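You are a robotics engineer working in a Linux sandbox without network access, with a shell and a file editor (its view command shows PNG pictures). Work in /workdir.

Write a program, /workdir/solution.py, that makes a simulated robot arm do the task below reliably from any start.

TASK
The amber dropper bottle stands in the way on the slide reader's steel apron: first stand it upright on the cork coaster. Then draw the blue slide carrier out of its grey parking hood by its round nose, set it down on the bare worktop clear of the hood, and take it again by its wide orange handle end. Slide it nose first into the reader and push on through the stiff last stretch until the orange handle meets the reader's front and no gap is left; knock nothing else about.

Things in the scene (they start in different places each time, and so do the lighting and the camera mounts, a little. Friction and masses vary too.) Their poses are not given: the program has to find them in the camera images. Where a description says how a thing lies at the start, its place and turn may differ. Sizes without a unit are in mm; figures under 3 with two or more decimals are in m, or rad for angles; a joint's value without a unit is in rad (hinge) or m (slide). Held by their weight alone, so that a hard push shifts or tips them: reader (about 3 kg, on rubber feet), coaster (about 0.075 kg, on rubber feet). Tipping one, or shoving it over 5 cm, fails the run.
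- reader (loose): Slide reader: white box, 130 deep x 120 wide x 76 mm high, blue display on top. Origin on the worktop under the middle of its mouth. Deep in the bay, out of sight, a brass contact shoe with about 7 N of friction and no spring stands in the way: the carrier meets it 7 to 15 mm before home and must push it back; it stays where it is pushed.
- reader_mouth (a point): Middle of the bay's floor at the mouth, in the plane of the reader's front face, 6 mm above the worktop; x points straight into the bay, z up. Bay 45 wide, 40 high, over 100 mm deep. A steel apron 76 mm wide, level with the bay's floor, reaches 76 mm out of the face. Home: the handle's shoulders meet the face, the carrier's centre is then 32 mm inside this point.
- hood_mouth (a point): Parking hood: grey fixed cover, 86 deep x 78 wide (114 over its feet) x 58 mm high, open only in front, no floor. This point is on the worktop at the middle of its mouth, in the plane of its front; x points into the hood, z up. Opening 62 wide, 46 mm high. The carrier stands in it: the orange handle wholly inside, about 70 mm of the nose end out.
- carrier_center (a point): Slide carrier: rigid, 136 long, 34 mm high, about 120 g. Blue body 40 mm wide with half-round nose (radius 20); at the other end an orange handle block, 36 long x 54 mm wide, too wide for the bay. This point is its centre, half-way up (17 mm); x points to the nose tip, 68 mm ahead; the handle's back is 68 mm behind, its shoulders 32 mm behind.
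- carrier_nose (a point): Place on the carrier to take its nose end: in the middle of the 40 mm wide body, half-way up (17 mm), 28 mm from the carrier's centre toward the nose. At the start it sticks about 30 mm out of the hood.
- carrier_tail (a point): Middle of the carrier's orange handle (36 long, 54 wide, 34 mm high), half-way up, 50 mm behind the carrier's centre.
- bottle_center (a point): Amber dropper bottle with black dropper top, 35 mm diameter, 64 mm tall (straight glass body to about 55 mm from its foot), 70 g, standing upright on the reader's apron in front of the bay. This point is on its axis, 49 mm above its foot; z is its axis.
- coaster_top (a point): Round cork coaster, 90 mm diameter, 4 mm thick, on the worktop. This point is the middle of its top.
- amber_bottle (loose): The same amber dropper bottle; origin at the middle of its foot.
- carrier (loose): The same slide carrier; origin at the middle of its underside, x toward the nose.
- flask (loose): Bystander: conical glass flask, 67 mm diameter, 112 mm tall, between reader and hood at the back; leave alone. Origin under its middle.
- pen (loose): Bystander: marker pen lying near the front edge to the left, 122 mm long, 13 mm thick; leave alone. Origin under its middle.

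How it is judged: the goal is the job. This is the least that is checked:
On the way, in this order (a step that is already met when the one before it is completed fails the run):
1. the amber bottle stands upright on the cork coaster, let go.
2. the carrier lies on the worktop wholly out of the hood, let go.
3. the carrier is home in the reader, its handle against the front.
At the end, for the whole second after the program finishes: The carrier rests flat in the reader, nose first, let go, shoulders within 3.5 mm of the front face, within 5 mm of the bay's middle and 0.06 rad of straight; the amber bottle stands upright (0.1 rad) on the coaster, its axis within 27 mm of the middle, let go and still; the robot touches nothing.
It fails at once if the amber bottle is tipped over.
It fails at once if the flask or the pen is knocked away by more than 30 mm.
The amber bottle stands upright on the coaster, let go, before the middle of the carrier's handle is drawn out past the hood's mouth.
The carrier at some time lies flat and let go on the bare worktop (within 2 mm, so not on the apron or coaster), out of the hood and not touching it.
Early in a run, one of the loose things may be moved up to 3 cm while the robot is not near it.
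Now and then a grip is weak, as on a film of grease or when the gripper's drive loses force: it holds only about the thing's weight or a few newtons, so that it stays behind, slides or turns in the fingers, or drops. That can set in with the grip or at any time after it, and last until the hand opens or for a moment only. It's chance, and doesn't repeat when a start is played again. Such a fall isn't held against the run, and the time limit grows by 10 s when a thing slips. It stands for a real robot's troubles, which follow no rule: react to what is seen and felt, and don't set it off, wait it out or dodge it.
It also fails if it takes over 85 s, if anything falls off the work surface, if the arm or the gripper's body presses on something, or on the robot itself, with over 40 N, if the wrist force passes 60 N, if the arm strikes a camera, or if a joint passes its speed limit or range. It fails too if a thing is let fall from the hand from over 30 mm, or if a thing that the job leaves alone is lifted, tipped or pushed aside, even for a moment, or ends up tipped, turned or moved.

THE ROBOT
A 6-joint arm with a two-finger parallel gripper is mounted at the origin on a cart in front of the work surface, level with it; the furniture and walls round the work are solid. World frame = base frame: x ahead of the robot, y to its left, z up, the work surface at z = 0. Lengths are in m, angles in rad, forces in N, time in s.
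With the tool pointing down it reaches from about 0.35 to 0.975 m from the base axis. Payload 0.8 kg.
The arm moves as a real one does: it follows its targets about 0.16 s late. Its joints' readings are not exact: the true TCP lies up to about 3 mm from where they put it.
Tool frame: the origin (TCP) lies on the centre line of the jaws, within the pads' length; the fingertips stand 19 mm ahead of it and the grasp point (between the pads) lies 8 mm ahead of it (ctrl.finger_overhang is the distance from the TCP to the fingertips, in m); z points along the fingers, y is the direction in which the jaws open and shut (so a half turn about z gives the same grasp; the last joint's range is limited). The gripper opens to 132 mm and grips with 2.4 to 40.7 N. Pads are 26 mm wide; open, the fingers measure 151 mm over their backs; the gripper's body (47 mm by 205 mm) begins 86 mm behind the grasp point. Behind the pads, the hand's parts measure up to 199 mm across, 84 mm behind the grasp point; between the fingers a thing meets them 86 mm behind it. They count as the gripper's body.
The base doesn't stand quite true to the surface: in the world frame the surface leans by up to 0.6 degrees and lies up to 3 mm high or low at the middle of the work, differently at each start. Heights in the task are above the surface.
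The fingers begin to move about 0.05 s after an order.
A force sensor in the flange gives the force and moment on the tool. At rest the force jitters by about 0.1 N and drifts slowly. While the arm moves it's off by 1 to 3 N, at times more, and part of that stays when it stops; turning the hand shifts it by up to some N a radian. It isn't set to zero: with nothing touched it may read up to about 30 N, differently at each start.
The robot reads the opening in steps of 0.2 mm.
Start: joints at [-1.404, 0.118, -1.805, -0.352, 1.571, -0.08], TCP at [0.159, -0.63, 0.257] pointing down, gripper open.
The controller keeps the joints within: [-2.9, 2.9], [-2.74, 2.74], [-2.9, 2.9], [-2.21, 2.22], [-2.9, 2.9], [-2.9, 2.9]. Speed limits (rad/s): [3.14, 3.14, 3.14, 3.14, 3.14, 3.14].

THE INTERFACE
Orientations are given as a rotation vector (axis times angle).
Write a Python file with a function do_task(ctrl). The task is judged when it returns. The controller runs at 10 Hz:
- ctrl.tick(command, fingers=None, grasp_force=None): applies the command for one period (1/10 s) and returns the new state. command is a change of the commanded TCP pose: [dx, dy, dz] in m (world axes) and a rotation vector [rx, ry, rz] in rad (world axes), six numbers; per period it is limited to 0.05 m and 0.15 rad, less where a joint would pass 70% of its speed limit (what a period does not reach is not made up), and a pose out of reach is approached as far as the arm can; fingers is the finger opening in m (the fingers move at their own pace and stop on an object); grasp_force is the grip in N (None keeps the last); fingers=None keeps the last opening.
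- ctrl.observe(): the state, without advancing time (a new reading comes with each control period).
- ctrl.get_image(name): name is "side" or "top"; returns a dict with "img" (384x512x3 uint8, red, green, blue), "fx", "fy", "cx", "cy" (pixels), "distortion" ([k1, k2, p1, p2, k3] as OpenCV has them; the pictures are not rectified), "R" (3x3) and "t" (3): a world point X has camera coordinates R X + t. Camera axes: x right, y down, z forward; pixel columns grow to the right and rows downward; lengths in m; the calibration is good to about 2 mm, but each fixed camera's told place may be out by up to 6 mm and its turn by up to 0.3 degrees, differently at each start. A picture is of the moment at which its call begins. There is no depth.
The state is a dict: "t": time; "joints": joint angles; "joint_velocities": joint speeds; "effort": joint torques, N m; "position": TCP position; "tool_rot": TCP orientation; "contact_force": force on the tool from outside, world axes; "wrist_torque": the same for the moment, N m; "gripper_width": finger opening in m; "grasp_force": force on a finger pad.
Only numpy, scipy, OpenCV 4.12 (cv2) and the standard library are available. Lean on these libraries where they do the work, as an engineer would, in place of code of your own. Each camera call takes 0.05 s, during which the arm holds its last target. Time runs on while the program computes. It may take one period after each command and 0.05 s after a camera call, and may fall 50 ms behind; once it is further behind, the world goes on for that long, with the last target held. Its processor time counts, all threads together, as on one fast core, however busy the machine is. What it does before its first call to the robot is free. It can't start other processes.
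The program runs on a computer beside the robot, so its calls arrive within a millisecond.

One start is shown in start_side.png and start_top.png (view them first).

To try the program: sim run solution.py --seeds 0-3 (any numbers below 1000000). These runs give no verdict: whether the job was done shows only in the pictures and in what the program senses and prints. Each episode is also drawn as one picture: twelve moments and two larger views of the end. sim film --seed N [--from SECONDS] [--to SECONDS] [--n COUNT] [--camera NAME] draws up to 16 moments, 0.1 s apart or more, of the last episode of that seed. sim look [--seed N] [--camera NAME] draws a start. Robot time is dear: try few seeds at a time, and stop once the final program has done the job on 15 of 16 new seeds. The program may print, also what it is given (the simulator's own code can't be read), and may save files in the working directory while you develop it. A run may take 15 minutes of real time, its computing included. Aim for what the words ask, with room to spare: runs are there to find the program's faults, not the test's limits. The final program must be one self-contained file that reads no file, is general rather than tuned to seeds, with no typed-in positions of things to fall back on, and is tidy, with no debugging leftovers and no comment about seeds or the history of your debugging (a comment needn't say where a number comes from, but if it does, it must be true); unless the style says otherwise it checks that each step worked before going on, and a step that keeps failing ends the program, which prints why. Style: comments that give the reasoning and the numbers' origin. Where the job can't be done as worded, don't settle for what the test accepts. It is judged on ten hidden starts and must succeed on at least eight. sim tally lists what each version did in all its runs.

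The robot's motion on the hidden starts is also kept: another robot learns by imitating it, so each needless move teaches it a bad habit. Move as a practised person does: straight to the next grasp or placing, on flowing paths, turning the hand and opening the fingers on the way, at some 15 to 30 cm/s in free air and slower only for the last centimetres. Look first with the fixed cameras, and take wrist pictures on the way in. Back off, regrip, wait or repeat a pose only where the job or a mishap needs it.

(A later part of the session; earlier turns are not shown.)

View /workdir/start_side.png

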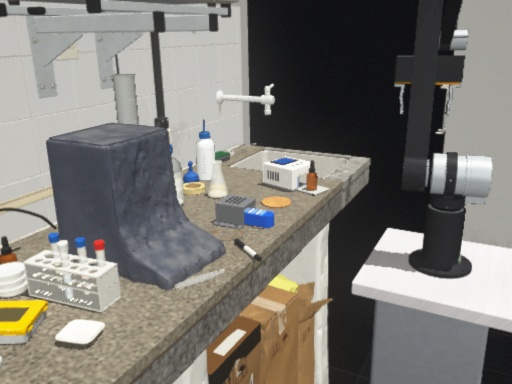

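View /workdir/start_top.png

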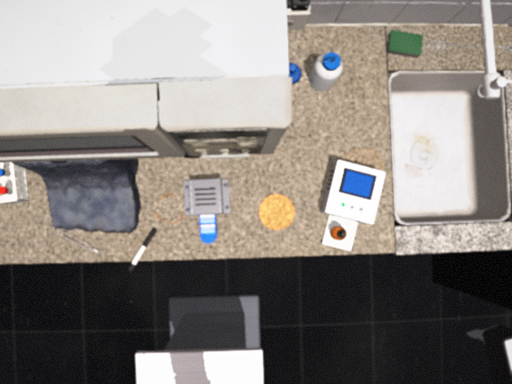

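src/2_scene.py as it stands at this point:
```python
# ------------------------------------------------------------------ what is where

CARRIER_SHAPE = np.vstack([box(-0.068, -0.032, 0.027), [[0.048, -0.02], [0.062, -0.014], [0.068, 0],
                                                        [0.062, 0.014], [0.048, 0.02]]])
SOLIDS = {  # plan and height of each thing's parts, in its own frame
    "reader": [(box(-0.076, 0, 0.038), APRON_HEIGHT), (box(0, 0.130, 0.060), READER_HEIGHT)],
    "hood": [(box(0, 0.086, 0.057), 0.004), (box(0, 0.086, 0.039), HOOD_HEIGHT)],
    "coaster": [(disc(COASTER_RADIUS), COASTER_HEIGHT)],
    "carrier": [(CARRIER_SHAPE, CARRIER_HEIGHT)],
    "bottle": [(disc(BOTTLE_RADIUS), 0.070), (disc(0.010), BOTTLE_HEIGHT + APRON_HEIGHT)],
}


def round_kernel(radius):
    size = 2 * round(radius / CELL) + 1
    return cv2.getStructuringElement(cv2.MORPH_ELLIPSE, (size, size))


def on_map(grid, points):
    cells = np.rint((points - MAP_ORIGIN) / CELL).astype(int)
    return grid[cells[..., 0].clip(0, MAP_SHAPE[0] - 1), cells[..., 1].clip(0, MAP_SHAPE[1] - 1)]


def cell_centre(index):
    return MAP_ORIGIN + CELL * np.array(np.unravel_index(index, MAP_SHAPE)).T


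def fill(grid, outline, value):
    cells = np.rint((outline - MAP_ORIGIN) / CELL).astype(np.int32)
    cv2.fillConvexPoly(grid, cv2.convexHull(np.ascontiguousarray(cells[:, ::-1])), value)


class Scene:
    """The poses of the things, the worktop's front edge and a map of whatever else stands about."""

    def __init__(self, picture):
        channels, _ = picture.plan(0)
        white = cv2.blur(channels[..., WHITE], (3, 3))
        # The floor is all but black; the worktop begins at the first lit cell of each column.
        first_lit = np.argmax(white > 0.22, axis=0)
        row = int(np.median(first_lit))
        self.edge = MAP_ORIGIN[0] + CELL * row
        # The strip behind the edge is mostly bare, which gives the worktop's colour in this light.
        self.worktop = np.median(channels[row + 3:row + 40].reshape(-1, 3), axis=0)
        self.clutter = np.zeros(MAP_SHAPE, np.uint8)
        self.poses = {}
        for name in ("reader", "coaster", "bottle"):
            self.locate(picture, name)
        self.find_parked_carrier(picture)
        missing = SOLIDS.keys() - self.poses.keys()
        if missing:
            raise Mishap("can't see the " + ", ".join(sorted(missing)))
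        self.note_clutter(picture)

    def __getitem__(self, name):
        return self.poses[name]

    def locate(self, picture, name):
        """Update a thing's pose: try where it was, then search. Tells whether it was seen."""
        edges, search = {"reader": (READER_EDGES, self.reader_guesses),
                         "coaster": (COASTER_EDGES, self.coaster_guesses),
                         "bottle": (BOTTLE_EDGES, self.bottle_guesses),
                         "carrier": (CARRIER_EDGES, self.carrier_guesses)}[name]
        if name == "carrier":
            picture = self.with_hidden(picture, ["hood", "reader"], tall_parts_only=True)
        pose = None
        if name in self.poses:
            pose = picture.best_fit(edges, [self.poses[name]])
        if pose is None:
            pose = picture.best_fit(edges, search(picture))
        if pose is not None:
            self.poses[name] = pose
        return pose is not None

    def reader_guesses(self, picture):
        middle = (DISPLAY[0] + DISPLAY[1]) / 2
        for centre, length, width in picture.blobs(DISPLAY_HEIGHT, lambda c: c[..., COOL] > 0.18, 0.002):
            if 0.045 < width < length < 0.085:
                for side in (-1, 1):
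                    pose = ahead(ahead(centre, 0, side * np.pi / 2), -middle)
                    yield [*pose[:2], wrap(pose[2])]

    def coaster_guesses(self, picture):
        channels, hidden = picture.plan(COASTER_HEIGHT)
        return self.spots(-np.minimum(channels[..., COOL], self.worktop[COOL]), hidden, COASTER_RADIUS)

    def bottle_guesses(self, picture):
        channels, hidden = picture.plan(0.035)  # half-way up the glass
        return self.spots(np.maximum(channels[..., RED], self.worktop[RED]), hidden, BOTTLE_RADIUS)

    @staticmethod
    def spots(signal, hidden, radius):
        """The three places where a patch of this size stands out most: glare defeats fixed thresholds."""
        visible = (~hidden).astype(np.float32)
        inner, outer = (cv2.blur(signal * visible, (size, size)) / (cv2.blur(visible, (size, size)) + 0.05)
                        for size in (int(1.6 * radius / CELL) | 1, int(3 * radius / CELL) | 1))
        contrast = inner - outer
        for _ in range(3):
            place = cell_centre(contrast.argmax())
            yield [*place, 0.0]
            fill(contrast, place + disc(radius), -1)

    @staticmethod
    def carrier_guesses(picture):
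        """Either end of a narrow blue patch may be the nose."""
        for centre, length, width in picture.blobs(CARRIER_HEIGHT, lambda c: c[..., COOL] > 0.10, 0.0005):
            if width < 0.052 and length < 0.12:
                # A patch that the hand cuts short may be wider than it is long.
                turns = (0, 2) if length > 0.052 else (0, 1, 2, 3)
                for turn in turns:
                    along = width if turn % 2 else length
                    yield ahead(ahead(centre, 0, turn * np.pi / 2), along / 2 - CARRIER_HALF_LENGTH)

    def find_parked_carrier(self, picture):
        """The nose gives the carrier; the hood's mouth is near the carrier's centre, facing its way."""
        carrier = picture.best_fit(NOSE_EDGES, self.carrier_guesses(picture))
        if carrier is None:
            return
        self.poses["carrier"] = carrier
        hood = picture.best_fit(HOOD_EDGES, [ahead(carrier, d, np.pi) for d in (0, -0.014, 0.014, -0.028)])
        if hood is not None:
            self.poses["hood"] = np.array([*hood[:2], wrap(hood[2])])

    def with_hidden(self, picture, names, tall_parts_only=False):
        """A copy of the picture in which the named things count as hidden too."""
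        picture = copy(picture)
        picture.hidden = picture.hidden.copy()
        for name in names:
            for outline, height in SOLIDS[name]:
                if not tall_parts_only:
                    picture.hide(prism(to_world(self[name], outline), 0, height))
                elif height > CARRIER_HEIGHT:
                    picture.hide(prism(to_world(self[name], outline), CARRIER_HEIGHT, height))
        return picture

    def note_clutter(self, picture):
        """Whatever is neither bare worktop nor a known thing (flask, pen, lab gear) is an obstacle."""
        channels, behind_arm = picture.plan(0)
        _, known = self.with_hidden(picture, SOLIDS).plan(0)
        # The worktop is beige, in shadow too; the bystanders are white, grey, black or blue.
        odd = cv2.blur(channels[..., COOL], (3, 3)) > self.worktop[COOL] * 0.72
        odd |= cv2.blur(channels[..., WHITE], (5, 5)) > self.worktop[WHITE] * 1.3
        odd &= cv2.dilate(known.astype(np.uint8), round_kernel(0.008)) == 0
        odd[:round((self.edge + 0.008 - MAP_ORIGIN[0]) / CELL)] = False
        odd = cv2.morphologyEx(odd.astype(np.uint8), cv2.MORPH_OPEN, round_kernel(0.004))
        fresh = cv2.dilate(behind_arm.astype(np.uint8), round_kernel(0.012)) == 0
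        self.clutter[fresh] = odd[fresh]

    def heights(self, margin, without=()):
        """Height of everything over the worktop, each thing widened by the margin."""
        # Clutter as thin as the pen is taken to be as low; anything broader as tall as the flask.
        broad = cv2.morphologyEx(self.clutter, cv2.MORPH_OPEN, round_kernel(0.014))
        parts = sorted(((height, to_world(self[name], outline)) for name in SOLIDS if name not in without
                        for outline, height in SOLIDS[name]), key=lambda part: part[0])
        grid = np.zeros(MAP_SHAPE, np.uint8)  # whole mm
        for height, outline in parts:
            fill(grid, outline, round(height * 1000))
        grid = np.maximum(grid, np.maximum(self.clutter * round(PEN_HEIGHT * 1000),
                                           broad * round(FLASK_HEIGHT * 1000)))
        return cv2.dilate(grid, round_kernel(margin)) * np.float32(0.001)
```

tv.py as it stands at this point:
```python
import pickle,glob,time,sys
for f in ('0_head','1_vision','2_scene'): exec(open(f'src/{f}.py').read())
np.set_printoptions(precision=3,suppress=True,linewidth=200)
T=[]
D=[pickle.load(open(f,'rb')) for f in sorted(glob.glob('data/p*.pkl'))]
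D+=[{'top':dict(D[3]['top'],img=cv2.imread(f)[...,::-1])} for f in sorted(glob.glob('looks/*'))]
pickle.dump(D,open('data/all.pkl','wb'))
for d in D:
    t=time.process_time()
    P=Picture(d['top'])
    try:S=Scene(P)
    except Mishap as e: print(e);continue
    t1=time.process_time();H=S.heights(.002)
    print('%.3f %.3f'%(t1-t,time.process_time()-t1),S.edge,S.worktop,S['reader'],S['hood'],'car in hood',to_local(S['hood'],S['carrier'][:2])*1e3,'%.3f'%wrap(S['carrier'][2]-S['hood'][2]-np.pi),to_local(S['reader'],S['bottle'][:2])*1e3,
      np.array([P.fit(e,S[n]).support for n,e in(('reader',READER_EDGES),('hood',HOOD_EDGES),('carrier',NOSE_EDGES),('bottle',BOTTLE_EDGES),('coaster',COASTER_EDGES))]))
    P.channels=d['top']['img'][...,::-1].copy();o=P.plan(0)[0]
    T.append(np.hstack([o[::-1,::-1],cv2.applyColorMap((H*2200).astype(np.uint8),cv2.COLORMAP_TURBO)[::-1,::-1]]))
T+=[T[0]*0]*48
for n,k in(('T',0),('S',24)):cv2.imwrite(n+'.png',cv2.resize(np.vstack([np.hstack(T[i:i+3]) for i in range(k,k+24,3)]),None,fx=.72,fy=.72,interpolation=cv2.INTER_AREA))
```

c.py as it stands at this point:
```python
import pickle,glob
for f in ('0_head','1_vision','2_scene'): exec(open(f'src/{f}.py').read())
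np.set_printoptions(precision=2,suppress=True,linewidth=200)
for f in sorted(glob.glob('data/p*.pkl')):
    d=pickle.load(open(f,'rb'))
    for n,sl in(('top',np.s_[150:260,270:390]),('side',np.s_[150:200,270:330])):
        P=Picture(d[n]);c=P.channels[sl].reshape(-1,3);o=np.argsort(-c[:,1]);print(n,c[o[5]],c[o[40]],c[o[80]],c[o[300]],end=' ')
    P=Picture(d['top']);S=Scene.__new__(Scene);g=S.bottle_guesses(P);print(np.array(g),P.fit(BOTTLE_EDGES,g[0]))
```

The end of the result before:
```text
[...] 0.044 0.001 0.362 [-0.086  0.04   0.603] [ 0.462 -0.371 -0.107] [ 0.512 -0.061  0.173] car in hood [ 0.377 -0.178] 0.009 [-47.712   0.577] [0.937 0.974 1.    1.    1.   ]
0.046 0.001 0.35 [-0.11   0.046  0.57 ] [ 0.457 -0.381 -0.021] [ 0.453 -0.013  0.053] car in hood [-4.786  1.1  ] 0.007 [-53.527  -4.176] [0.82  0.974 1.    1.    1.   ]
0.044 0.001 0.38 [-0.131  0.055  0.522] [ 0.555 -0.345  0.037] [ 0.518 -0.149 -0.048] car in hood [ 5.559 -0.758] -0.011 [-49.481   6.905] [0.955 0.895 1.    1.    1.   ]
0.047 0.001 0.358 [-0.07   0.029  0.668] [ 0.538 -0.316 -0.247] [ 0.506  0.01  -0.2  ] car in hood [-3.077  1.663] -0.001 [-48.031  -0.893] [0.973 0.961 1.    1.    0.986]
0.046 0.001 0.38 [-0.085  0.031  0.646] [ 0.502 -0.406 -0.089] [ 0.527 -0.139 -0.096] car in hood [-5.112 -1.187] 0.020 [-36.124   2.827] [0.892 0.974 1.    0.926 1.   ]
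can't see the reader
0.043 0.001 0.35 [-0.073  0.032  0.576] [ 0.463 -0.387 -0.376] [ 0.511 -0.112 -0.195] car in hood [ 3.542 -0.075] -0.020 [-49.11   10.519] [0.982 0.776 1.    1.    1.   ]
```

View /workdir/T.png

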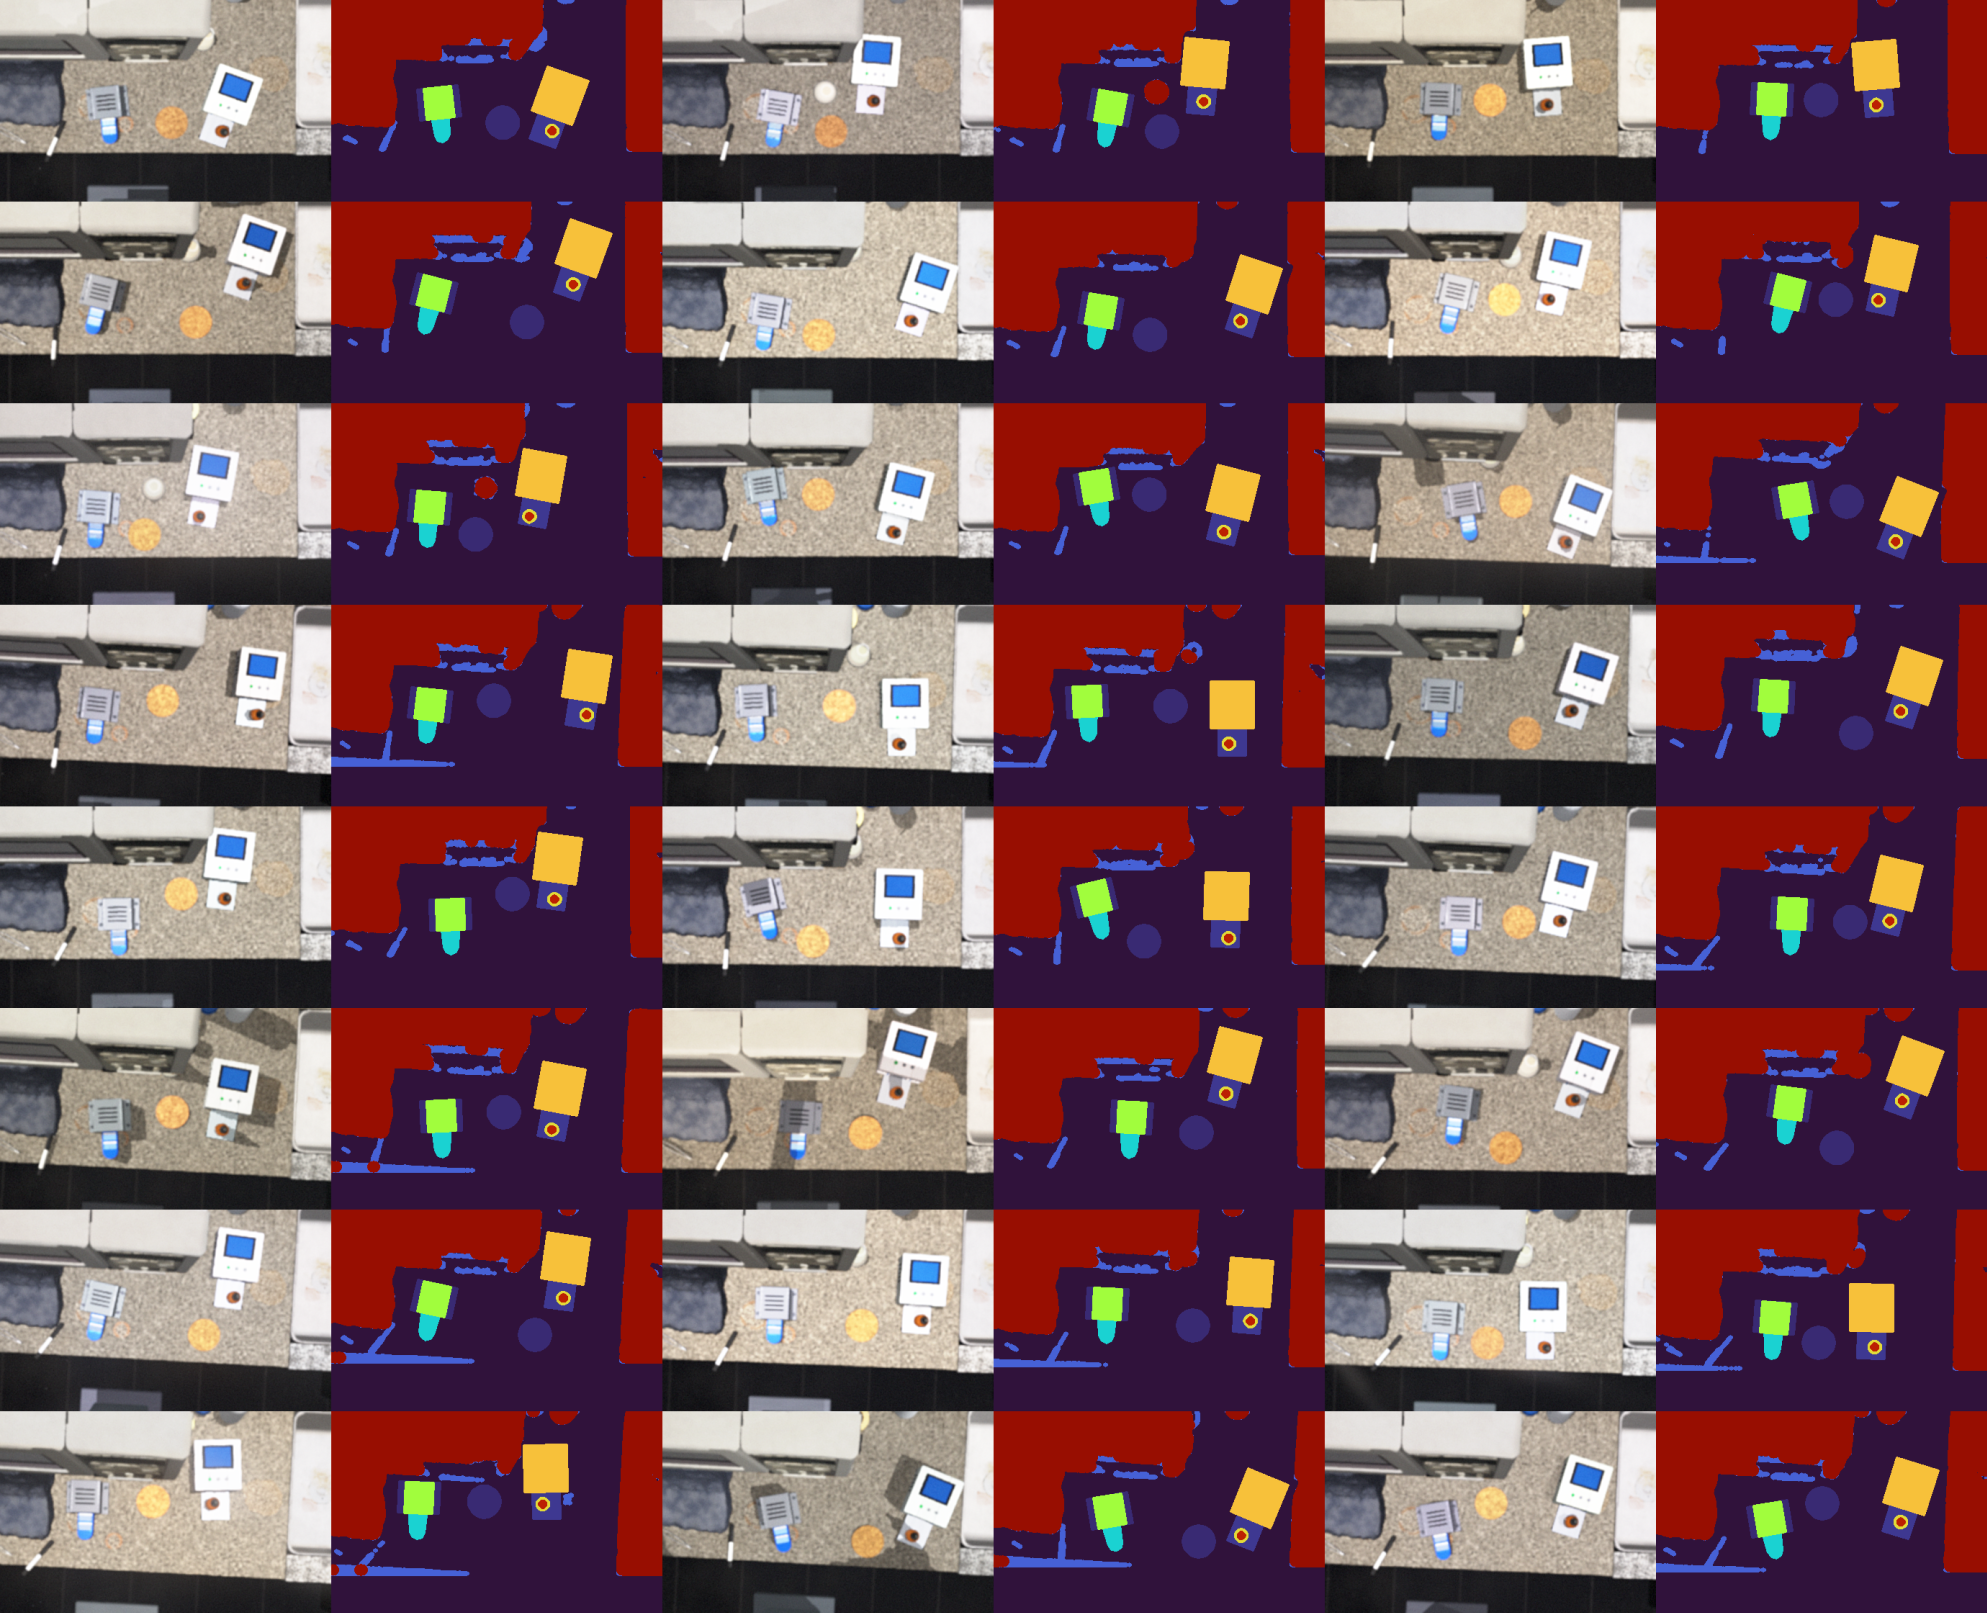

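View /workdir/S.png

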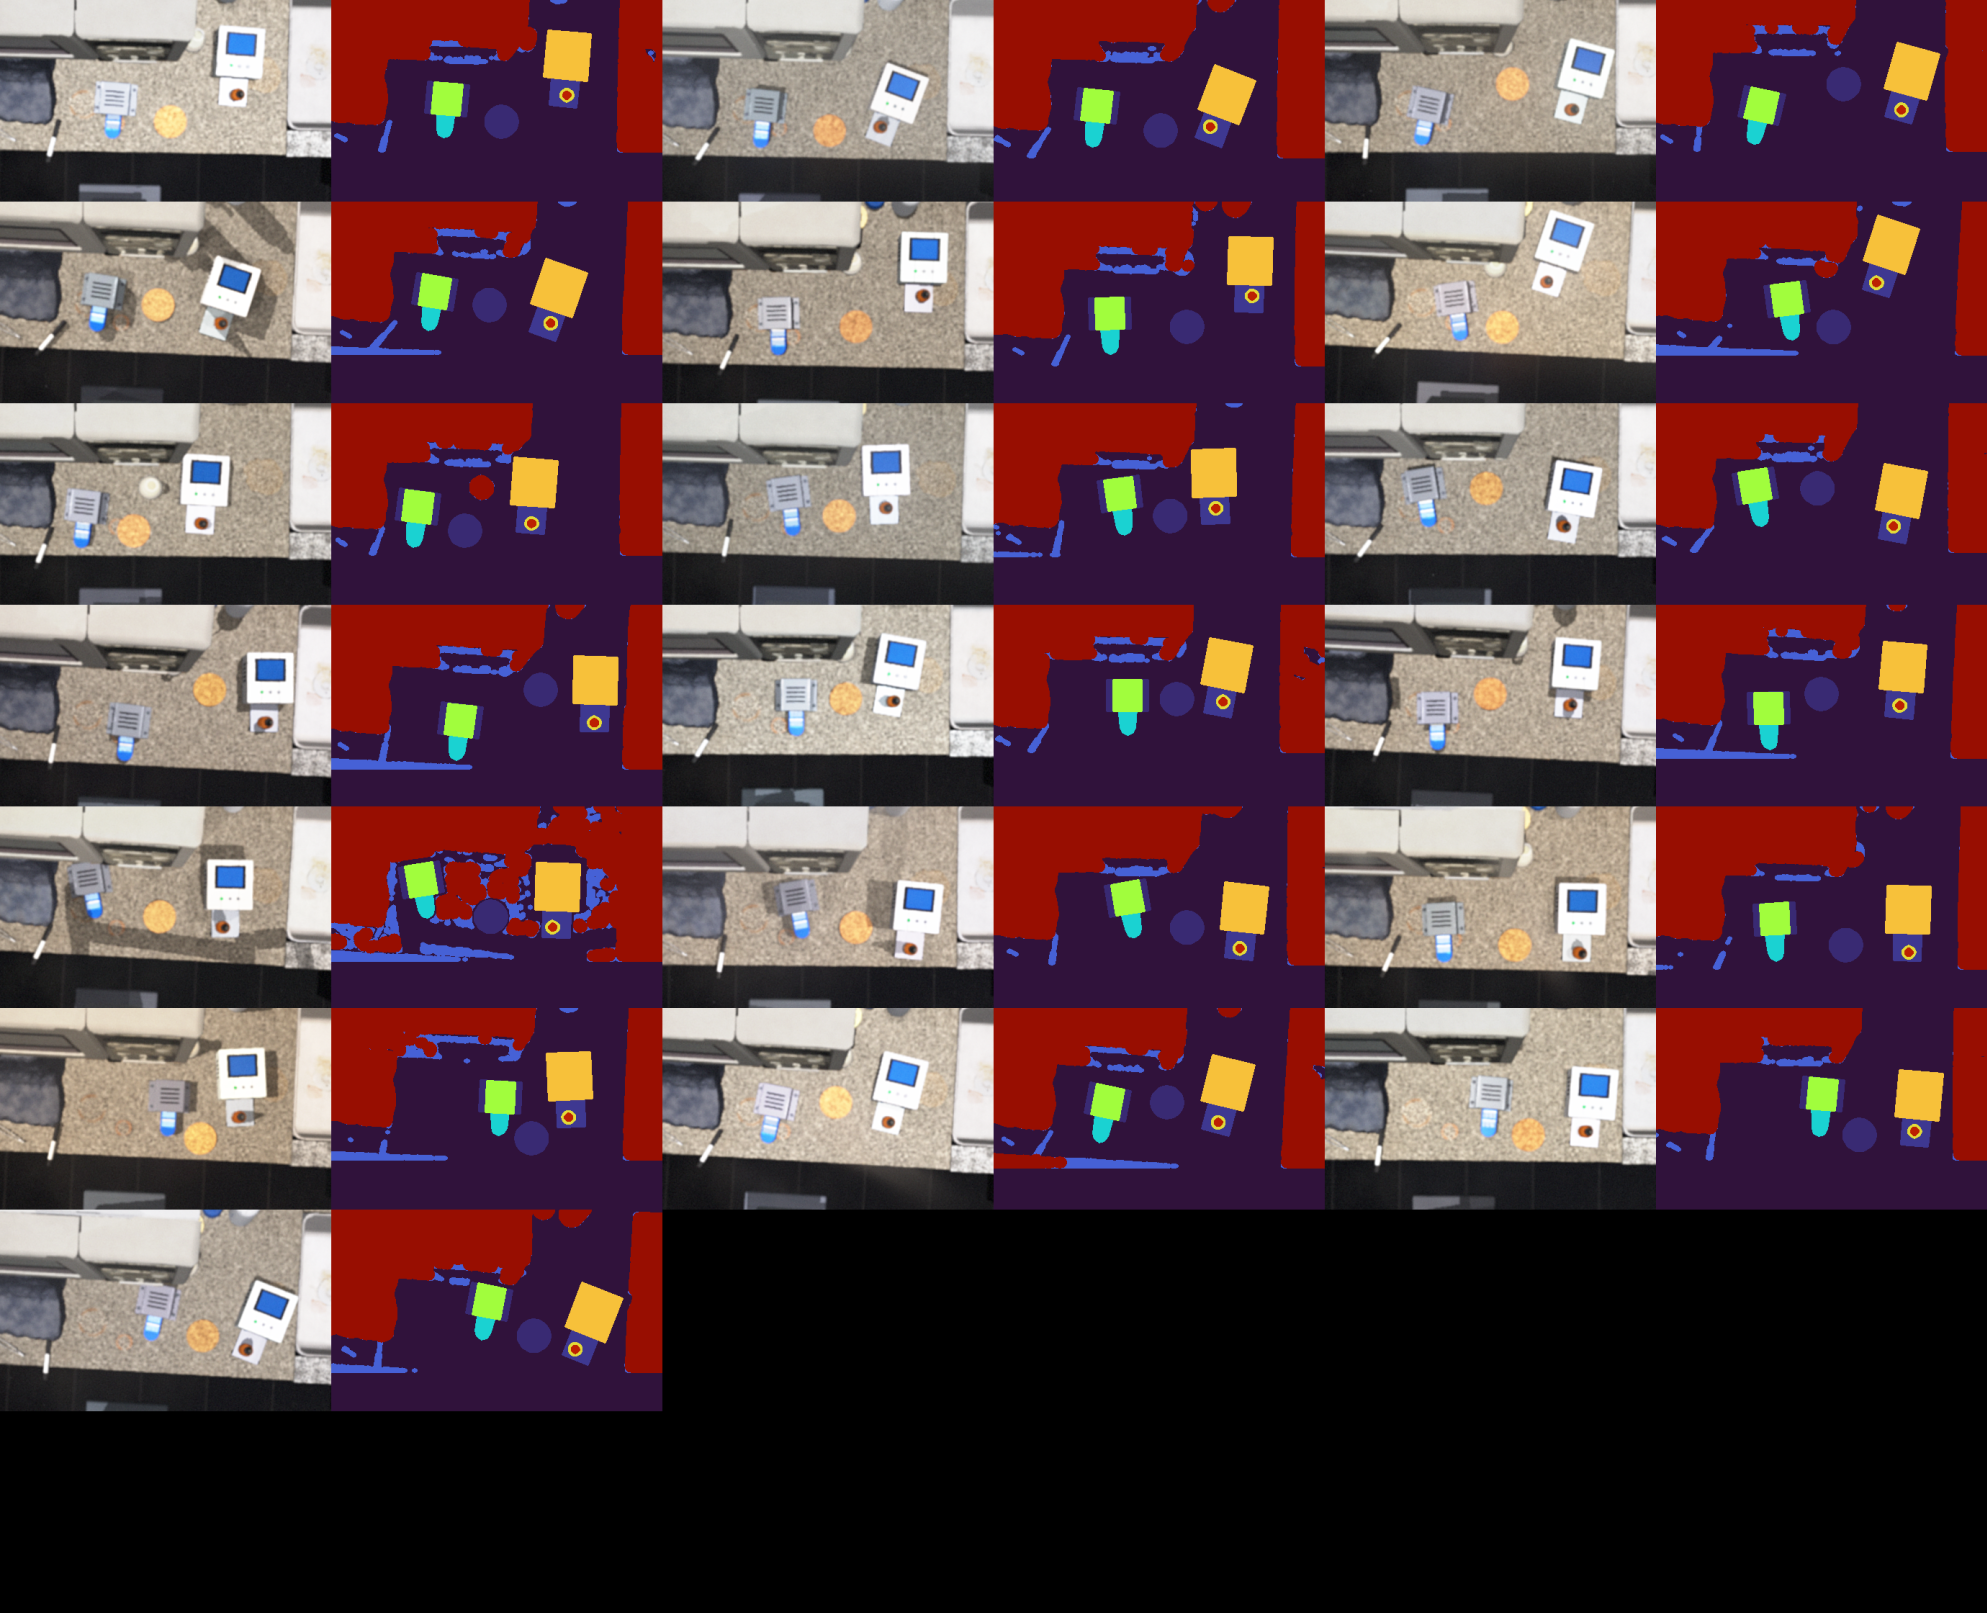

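```bash
cd /workdir; python3 - <<'E'
p='src/2_scene.py';s=open(p).read()
s=s.replace("""        self.worktop = np.median(channels[row + 3:row + 40].reshape(-1, 3), axis=0)
""","""        strip = cv2.blur(channels, (5, 5))[row + 5:row + 70].reshape(-1, 3)
        strip = strip[(strip[:, COOL] < -0.04) & (strip[:, COOL] > -0.18)]
        self.worktop = np.median(strip, axis=0)
        self.worktop[WHITE] = np.percentile(strip[:, WHITE], 85)  # where no shadow falls
""").replace("self.worktop[WHITE] * 1.3","self.worktop[WHITE] * 1.2").replace("# The strip behind the edge is mostly bare, which gives the worktop's colour in this light.","# The beige cells in the strip behind the edge give the worktop's colour in this light.")
s=s.replace("""        broad = cv2.morphologyEx(self.clutter, cv2.MORPH_OPEN, round_kernel(0.014))
""","""        # The flask's glass rim hardly shows, so the broad patches are widened by 6 mm.
        solid = cv2.morphologyEx(self.clutter, cv2.MORPH_CLOSE, round_kernel(0.004))
        broad = cv2.dilate(cv2.erode(solid, round_kernel(0.014)), round_kernel(0.020))
""")
open(p,'w').write(s)
E
cat > recal.py <<'E'
# recover a calibration for the look pictures by registering the static worktop to a calibrated picture
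import pickle,glob,cv2,numpy as np
from scipy.optimize import least_squares
D=pickle.load(open('data/all.pkl','rb'));print([round(d['top']['fx']) for d in D[:8]],[round(d['top']['distortion'][0],3) for d in D[:8]])
ref=D[3]['top'];K=lambda c:np.array([[c['fx'],0,c['cx']],[0,c['fy'],c['cy']],[0,0,1]])
g=lambda c:cv2.resize(cv2.cvtColor(np.ascontiguousarray(c['img']),cv2.COLOR_RGB2GRAY),None,fx=2,fy=2,interpolation=cv2.INTER_CUBIC)
sift=cv2.SIFT_create(contrastThreshold=.01);m=np.zeros((768,1024),np.uint8);m[320:520,260:820]=1;m[80:320,600:800]=1
k0,d0=sift.detectAndCompute(g(ref),m)
for d in D[8:]:
    c=d['top'];k1,d1=sift.detectAndCompute(g(c),None)
    M=[a for a,b in cv2.BFMatcher().knnMatch(d0,d1,2) if a.distance<.8*b.distance]
    p0=np.array([k0[a.queryIdx].pt for a in M])/2-.25;p1=np.array([k1[a.trainIdx].pt for a in M])/2-.25
    H,i=cv2.findHomography(p0,p1,cv2.RANSAC,1.);i=i.ravel()>0
    r=np.c_[cv2.undistortPoints(p0[i,None],K(ref),ref['distortion'])[:,0],np.ones(i.sum())]@ref['R'];e=-ref['R'].T@ref['t'];W=e-r*e[2]/r[:,2:]
    def cam(x):
        R=cv2.Rodrigues(x[:3])[0]@ref['R'];return dict(c,R=R,t=-R@(e+x[4:7]),fx=ref['fx']*(1+x[3]),fy=ref['fy']*(1+x[3]))
    def res(x):
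        q=cam(x);return np.r_[(cv2.projectPoints(W,cv2.Rodrigues(q['R'])[0],q['t'],K(q),q['distortion'])[0][:,0]-p1[i]).ravel(),x[4:7]*100]
    d['top']=cam(least_squares(res,np.zeros(7)).x);print(i.sum(),round(d['top']['fx']),end='; ')
pickle.dump(D,open('data/cal.pkl','wb'))
E
python3 recal.py; sed -i "s#^pickle.dump(D.*#D=pickle.load(open('data/cal.pkl','rb'))#" tv.py; python3 tv.py | cut -c1-220 | awk '{print NR-1, $0}' | tail -40
```

```text
[551, 551, 551, 551, 551, 551, 551, 551] [np.float64(-0.122), np.float64(-0.122), np.float64(-0.122), np.float64(-0.122), np.float64(-0.122), np.float64(-0.122), np.float64(-0.122), np.float64(-0.122)]
335 553; 599 548; 525 553; 503 553; 605 562; 515 552; 373 560; 540 554; 526 559; 542 562; 421 556; 506 562; 669 555; 577 548; 617 556; 514 556; 555 562; 429 550; 507 550; 524 553; 549 553; 531 546; 545 559; 346 554; 634 555; 490 554; 455 560; 479 557; 509 558; 498 561; 526 553; 505 548; 233 552; 337 552; 458 561; 450 548; 535 549; 475 558; 522 555; 440 554; 8 0.042 0.002 0.382 [-0.101  0.044  0.623] [ 0.481 -0.382 -0.337] [ 0.507 -0.098  0.203] car in hood [ 1.168 -0.602] 0.012 [-38.682  -1.222] [0.883 0.987 1.    0.963 1.   ]
9 0.053 0.002 0.384 [-0.08   0.037  0.639] [ 0.578 -0.394 -0.098] [ 0.5    0.036 -0.066] car in hood [4.324 0.709] 0.011 [-40.997 -15.395] [0.865 0.961 1.    0.889 1.   ]
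10 can't see the coaster
11 0.042 0.002 0.384 [-0.065  0.024  0.699] [ 0.497 -0.36   0.031] [0.516 0.041 0.078] car in hood [1.424 0.622] 0.020 [-43.135  10.196] [1.    0.934 1.    1.    0.957]
12 0.043 0.002 0.384 [-0.072  0.027  0.544] [ 0.552 -0.362 -0.299] [ 0.51   0.004 -0.043] car in hood [0.878 1.568] 0.004 [-37.152   6.663] [0.964 0.974 1.    0.926 1.   ]
13 0.049 0.002 0.384 [-0.074  0.027  0.668] [ 0.598 -0.288 -0.13 ] [0.465 0.    0.022] car in hood [0.443 0.373] 0.023 [-47.683  -7.221] [0.946 0.974 1.    1.    1.   ]
14 can't see the hood
15 0.053 0.002 0.384 [-0.073  0.031  0.693] [ 0.512 -0.318 -0.019] [0.527 0.035 0.249] car in hood [-2.937  1.892] -0.012 [-51.273  -9.052] [0.847 0.868 0.865 1.    0.914]
16 can't see the hood
17 can't see the reader
18 0.047 0.002 0.384 [-0.092  0.032  0.558] [ 0.554 -0.31  -0.13 ] [0.484 0.001 0.093] car in hood [-3.928  0.153] 0.006 [-50.294   1.573] [0.964 0.947 1.    1.    1.   ]
19 0.044 0.002 0.384 [-0.115  0.046  0.575] [ 0.635 -0.313 -0.268] [ 0.485 -0.048 -0.057] car in hood [0.058 1.761] 0.019 [-42.216  -5.444] [1.    0.934 1.    1.    1.   ]
20 0.047 0.002 0.384 [-0.09   0.04   0.601] [ 0.616 -0.359 -0.349] [ 0.527 -0.029 -0.123] car in hood [-1.344  0.466] 0.024 [-36.934  -0.514] [0.991 0.921 0.973 1.    1.   ]
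21 0.047 0.002 0.384 [-0.062  0.028  0.681] [ 0.617 -0.325 -0.083] [ 0.505  0.035 -0.163] car in hood [-5.266  1.037] 0.008 [-44.874  -9.889] [0.892 0.961 1.    1.    1.   ]
22 0.042 0.002 0.384 [-0.083  0.035  0.734] [ 0.558 -0.384 -0.041] [0.505 0.004 0.004] car in hood [3.56  0.199] 0.005 [-40.561  -8.717] [0.991 0.947 1.    0.926 0.971]
23 0.048 0.002 0.382 [-0.063  0.026  0.721] [ 0.493 -0.274  0.013] [ 0.48  -0.005 -0.048] car in hood [-3.455  0.761] 0.013 [-42.575  -9.841] [0.973 0.961 0.973 1.    1.   ]
24 0.047 0.002 0.384 [-0.088  0.035  0.686] [ 0.613 -0.296  0.073] [0.536 0.048 0.024] car in hood [-2.513  0.928] -0.009 [-32.876  10.168] [0.847 0.974 0.973 1.    0.943]
25 0.051 0.002 0.384 [-0.076  0.028  0.575] [ 0.525 -0.385 -0.338] [ 0.487 -0.002  0.222] car in hood [-1.895  2.022] 0.048 [-49.562   7.121] [0.955 0.961 0.865 0.963 1.   ]
26 0.058 0.002 0.384 [-0.076  0.034  0.651] [ 0.567 -0.381 -0.258] [ 0.481 -0.018  0.213] car in hood [-0.192  1.309] 0.021 [-36.799  -3.392] [0.955 0.987 1.    1.    1.   ]
27 can't see the reader
28 0.047 0.002 0.384 [-0.063  0.025  0.728] [ 0.594 -0.351 -0.063] [ 0.489 -0.023 -0.063] car in hood [4.49  0.948] 0.005 [-44.958  -8.262] [0.802 0.987 0.973 1.    0.986]
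29 0.051 0.002 0.384 [-0.06   0.024  0.605] [ 0.505 -0.33  -0.343] [ 0.483  0.014 -0.087] car in hood [-2.605  0.437] 0.005 [-34.867  10.698] [0.991 0.961 1.    1.    1.   ]
30 0.044 0.002 0.384 [-0.082  0.033  0.603] [ 0.546 -0.387 -0.262] [ 0.471  0.016 -0.214] car in hood [3.938 1.399] 0.019 [-44.586   0.138] [0.865 0.987 1.    0.852 1.   ]
31 0.049 0.002 0.384 [-0.094  0.04   0.589] [ 0.511 -0.3   -0.281] [ 0.505  0.029 -0.116] car in hood [3.411 1.486] 0.008 [-34.136  -8.905] [0.946 0.947 1.    0.852 1.   ]
32 0.046 0.002 0.384 [-0.086  0.036  0.576] [ 0.614 -0.374 -0.018] [0.485 0.008 0.038] car in hood [-0.979  0.941] 0.018 [-31.485  -7.851] [0.964 0.987 1.    1.    1.   ]
33 0.041 0.002 0.384 [-0.108  0.043  0.644] [ 0.63  -0.295 -0.274] [ 0.488 -0.039  0.183] car in hood [-2.466 -0.647] 0.016 [-47.276   5.99 ] [0.892 0.961 1.    1.    0.986]
34 0.046 0.002 0.384 [-0.085  0.034  0.599] [ 0.525 -0.257 -0.055] [ 0.476  0.06  -0.116] car in hood [0.685 0.094] 0.009 [-47.87   -1.225] [0.892 0.921 0.973 1.    1.   ]
35 0.050 0.002 0.384 [-0.059  0.022  0.585] [ 0.555 -0.286  0.057] [ 0.512 -0.032  0.156] car in hood [-2.107 -0.405] -0.003 [-32.563  -2.217] [0.802 0.961 0.973 1.    1.   ]
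36 0.043 0.002 0.384 [-0.067  0.027  0.615] [ 0.498 -0.357 -0.176] [0.53  0.025 0.166] car in hood [-0.6    0.505] 0.012 [-34.728   3.884] [1.    0.921 1.    0.963 1.   ]
37 0.051 0.002 0.384 [-0.09   0.041  0.575] [ 0.57  -0.417  0.039] [ 0.463 -0.048 -0.069] car in hood [3.454 0.048] 0.016 [-50.777   1.706] [0.919 0.987 0.946 0.889 0.986]
38 0.046 0.002 0.384 [-0.053  0.019  0.744] [ 0.571 -0.337 -0.172] [ 0.505 -0.075  0.001] car in hood [ 2.627 -0.505] 0.012 [-37.224  -8.674] [0.874 0.961 1.    1.    1.   ]
39 0.044 0.002 0.384 [-0.088  0.037  0.619] [ 0.58  -0.354 -0.041] [0.469 0.009 0.066] car in hood [-2.822  0.36 ] 0.024 [-42.496   0.022] [0.91  0.987 0.865 1.    1.   ]
40 0.046 0.002 0.384 [-0.103  0.045  0.552] [ 0.532 -0.327  0.036] [0.552 0.043 0.212] car in hood [4.78  0.115] 0.025 [-47.357  10.622] [0.973 0.776 0.919 1.    1.   ]
41 0.048 0.002 0.384 [-0.087  0.041  0.633] [ 0.483 -0.372 -0.096] [ 0.531 -0.062  0.181] car in hood [ 0.568 -0.085] 0.008 [-47.519   0.835] [0.955 0.961 1.    1.    1.   ]
42 0.041 0.002 0.384 [-0.11   0.046  0.62 ] [ 0.488 -0.364 -0.006] [ 0.477 -0.003  0.078] car in hood [-3.35   0.783] 0.007 [-50.73   -4.555] [0.991 0.974 1.    1.    1.   ]
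43 0.042 0.002 0.384 [-0.131  0.056  0.574] [ 0.56  -0.347  0.087] [ 0.514 -0.152 -0.001] car in hood [ 5.106 -0.567] -0.012 [-50.127   7.205] [0.955 0.895 1.    1.    1.   ]
44 0.052 0.002 0.38 [-0.074  0.032  0.713] [ 0.555 -0.327 -0.189] [ 0.504 -0.001 -0.143] car in hood [-3.438  1.675] 0.000 [-48.445  -0.905] [0.991 0.961 1.    1.    0.971]
45 0.049 0.002 0.384 [-0.086  0.031  0.68 ] [ 0.504 -0.4   -0.076] [ 0.526 -0.136 -0.084] car in hood [-3.809 -0.981] 0.020 [-34.776   3.043] [0.991 0.974 1.    0.926 1.   ]
46 can't see the reader
47 0.048 0.002 0.384 [-0.075  0.033  0.607] [ 0.506 -0.385 -0.324] [ 0.54  -0.109 -0.138] car in hood [ 3.717 -0.155] -0.019 [-48.604  10.285] [0.982 0.776 1.    1.    1.   ]
```

```bash
cd /workdir; cat > dbg.py <<'E'
import pickle,glob,time,sys
for f in ('0_head','1_vision','2_scene'): exec(open(f'src/{f}.py').read())
np.set_printoptions(precision=3,suppress=True,linewidth=200)
D=pickle.load(open('data/cal.pkl','rb'));T=[]
of=Picture.fit
def fit(s,e,g,*a,**k):
    f=of(s,e,g,*a,**k);print('   ',len(e),np.array(g),f.pose,'%.2f'%f.support);return f
Picture.fit=fit
for i in (10,14,16,17,27,46):
    P=Picture(D[i]['top']);print(i)
    try:Scene(P)
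    except Mishap as e:print(e)
    c=np.clip(128+600*P.channels[...,0],0,255).astype(np.uint8)
    T.append(np.hstack([D[i]['top']['img'][110:280,140:400,::-1],np.dstack([c]*3)[110:280,140:400]]))
cv2.imwrite('T.png',cv2.resize(np.vstack([np.hstack(T[i:i+2]) for i in (0,2,4)]),None,fx=1.9,fy=1.9,interpolation=cv2.INTER_CUBIC))
E
python3 dbg.py
```

View /workdir/T.png

```text
10
    111 [ 0.498 -0.247 -0.219] [ 0.498 -0.246 -0.224] 0.98
    111 [ 0.664 -0.284  2.923] [ 0.664 -0.284  2.924] 0.54
    70 [ 0.594 -0.076  0.   ] [ 0.585 -0.078 -0.   ] 0.13
    70 [ 0.64  -0.068  0.   ] [ 0.634 -0.074 -0.   ] 0.47
    70 [ 0.622 -0.112  0.   ] [ 0.628 -0.112  0.   ] 0.04
    27 [ 0.462 -0.238  0.   ] [ 0.461 -0.238 -0.   ] 1.00
    27 [ 0.608 -0.054  0.   ] [ 0.606 -0.057 -0.   ] 0.33
    27 [ 0.606 -0.074  0.   ] [ 0.605 -0.077  0.   ] 0.30
    37 [0.506 0.039 3.142] [0.508 0.042 3.184] 0.92
    37 [0.436 0.039 6.283] [0.447 0.04  6.32 ] 0.62
    76 [0.508 0.042 6.326] [0.503 0.042 6.318] 0.92
    76 [0.522 0.043 6.326] [0.522 0.042 6.325] 0.43
    76 [0.494 0.042 6.326] [0.503 0.042 6.318] 0.92
    76 [0.536 0.043 6.326] [0.538 0.043 6.308] 0.36
can't see the coaster
14
    111 [ 0.516 -0.408 -0.142] [ 0.515 -0.407 -0.147] 0.95
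    111 [ 0.684 -0.432  3.   ] [ 0.684 -0.432  2.994] 0.55
    70 [ 0.458 -0.192  0.   ] [ 0.455 -0.195 -0.   ] 1.00
    70 [ 0.48  -0.432  0.   ] [ 0.478 -0.445 -0.   ] 0.09
    70 [ 0.504 -0.394  0.   ] [ 0.505 -0.391  0.   ] 0.07
    27 [ 0.482 -0.408  0.   ] [ 0.483 -0.412 -0.   ] 0.89
    27 [ 0.46  -0.164  0.   ] [ 0.459 -0.165 -0.   ] 0.30
    27 [ 0.478 -0.17   0.   ] [ 0.475 -0.17   0.   ] 0.26
    37 [ 0.612 -0.164  2.976] [ 0.617 -0.165  2.963] 1.00
    37 [ 0.556 -0.154  6.118] [ 0.555 -0.154  6.1  ] 0.70
    76 [ 0.617 -0.165  6.105] [ 0.618 -0.164  6.127] 0.55
    76 [ 0.631 -0.167  6.105] [ 0.618 -0.164  6.127] 0.59
    76 [ 0.603 -0.162  6.105] [ 0.602 -0.161  6.123] 0.33
    76 [ 0.645 -0.17   6.105] [ 0.647 -0.17   6.138] 0.22
can't see the hood
16
    111 [ 0.55  -0.322 -0.188] [ 0.55  -0.321 -0.201] 0.96
    111 [ 0.717 -0.354  2.953] [ 0.717 -0.354  2.949] 0.54
    70 [ 0.466 -0.192  0.   ] [ 0.466 -0.192 -0.   ] 1.00
    70 [ 0.488 -0.342  0.   ] [ 0.479 -0.342  0.   ] 0.09
    70 [ 0.526 -0.318  0.   ] [ 0.537 -0.323 -0.   ] 0.09
    27 [ 0.504 -0.32   0.   ] [ 0.505 -0.323 -0.   ] 1.00
    27 [ 0.51  -0.302  0.   ] [ 0.509 -0.3    0.   ] 0.22
    27 [ 0.486 -0.324  0.   ] [ 0.5   -0.324 -0.   ] 0.33
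    37 [ 0.548 -0.155  0.207] [ 0.561 -0.152  0.202] 0.70
    37 [ 0.609 -0.143  3.349] [ 0.613 -0.142  3.353] 1.00
    37 [0.543 0.203 2.09 ] [0.543 0.203 2.09 ] 0.00
    37 [0.509 0.262 5.232] [0.509 0.262 5.232] 0.00
    76 [ 0.613 -0.142  6.494] [ 0.614 -0.142  6.499] 0.46
    76 [ 0.627 -0.139  6.494] [ 0.629 -0.138  6.454] 0.33
    76 [ 0.599 -0.144  6.494] [ 0.602 -0.143  6.47 ] 0.38
    76 [ 0.64  -0.136  6.494] [ 0.632 -0.137  6.407] 0.25
can't see the hood
17
    111 [ 0.567 -0.327 -0.197] [ 0.567 -0.326 -0.202] 0.59
    111 [ 0.734 -0.36   2.944] [ 0.734 -0.361  2.935] 0.54
    70 [ 0.522 -0.218  0.   ] [ 0.522 -0.218 -0.   ] 1.00
    70 [ 0.476 -0.218  0.   ] [ 0.476 -0.221  0.   ] 0.03
    70 [ 0.522 -0.17   0.   ] [ 0.523 -0.163  0.   ] 0.06
    27 [ 0.528 -0.322  0.   ] [ 0.529 -0.326 -0.   ] 1.00
    27 [ 0.53  -0.186  0.   ] [ 0.53 -0.19 -0.  ] 0.22
    27 [ 0.492 -0.212  0.   ] [ 0.493 -0.216  0.   ] 0.22
    37 [0.53  0.189 1.768] [0.53  0.189 1.768] 0.00
    37 [0.57  0.245 3.339] [0.57  0.245 3.339] 0.00
    37 [0.511 0.282 4.91 ] [0.511 0.282 4.91 ] 0.00
    37 [0.471 0.226 6.481] [0.471 0.226 6.481] 0.00
    37 [ 0.492 -0.06   3.142] [ 0.494 -0.059  3.151] 1.00
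    37 [ 0.426 -0.06   6.283] [ 0.441 -0.06   6.294] 0.70
    76 [ 0.494 -0.059  6.293] [ 0.494 -0.06   6.283] 0.99
    76 [ 0.508 -0.059  6.293] [ 0.494 -0.06   6.283] 0.99
    76 [ 0.48  -0.059  6.293] [ 0.483 -0.06   6.278] 0.50
    76 [ 0.522 -0.059  6.293] [ 0.524 -0.06   6.278] 0.38
can't see the reader
27
    111 [ 0.616 -0.284 -0.291] [ 0.615 -0.283 -0.288] 0.60
    111 [ 0.778 -0.332  2.85 ] [ 0.779 -0.331  2.86 ] 0.56
    70 [ 0.452 -0.218  0.   ] [ 0.452 -0.218  0.   ] 1.00
    70 [ 0.406 -0.218  0.   ] [ 0.403 -0.22   0.   ] 0.11
    70 [ 0.444 -0.172  0.   ] [ 0.446 -0.175  0.   ] 0.03
    27 [ 0.57  -0.266  0.   ] [ 0.57  -0.267 -0.   ] 1.00
    27 [ 0.552 -0.27   0.   ] [ 0.549 -0.276  0.   ] 0.15
    27 [ 0.564 -0.248  0.   ] [ 0.56  -0.246  0.   ] 0.19
    37 [0.545 0.208 2.232] [0.545 0.208 2.232] 0.00
    37 [0.509 0.254 5.373] [0.509 0.254 5.373] 0.00
    37 [ 0.522 -0.038  2.897] [ 0.525 -0.037  2.916] 1.00
    37 [ 0.459 -0.022  6.038] [ 0.472 -0.025  6.055] 0.70
    76 [ 0.525 -0.037  6.058] [ 0.524 -0.038  6.038] 0.99
    76 [ 0.538 -0.041  6.058] [ 0.524 -0.038  6.038] 0.99
    76 [ 0.511 -0.034  6.058] [ 0.524 -0.038  6.038] 0.99
    76 [ 0.552 -0.044  6.058] [ 0.552 -0.045  6.037] 0.38
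can't see the reader
46
    70 [ 0.534 -0.092  0.   ] [ 0.534 -0.093 -0.   ] 1.00
    70 [ 0.534 -0.138  0.   ] [ 0.532 -0.139  0.   ] 0.13
    70 [ 0.488 -0.094  0.   ] [ 0.479 -0.088  0.   ] 0.11
    27 [ 0.528 -0.226  0.   ] [ 0.528 -0.228 -0.   ] 1.00
    27 [ 0.506 -0.078  0.   ] [ 0.508 -0.079 -0.   ] 0.11
    27 [ 0.54  -0.066  0.   ] [ 0.545 -0.07  -0.   ] 0.26
    37 [0.534 0.05  2.962] [0.535 0.053 2.975] 1.00
    37 [0.476 0.061 6.103] [0.478 0.062 6.116] 0.76
    76 [0.535 0.053 6.116] [0.541 0.05  6.117] 0.97
    76 [0.549 0.05  6.116] [0.541 0.05  6.117] 0.97
    76 [0.522 0.055 6.116] [0.521 0.054 6.116] 0.43
    76 [0.563 0.048 6.116] [0.561 0.047 6.117] 0.46
can't see the reader
```

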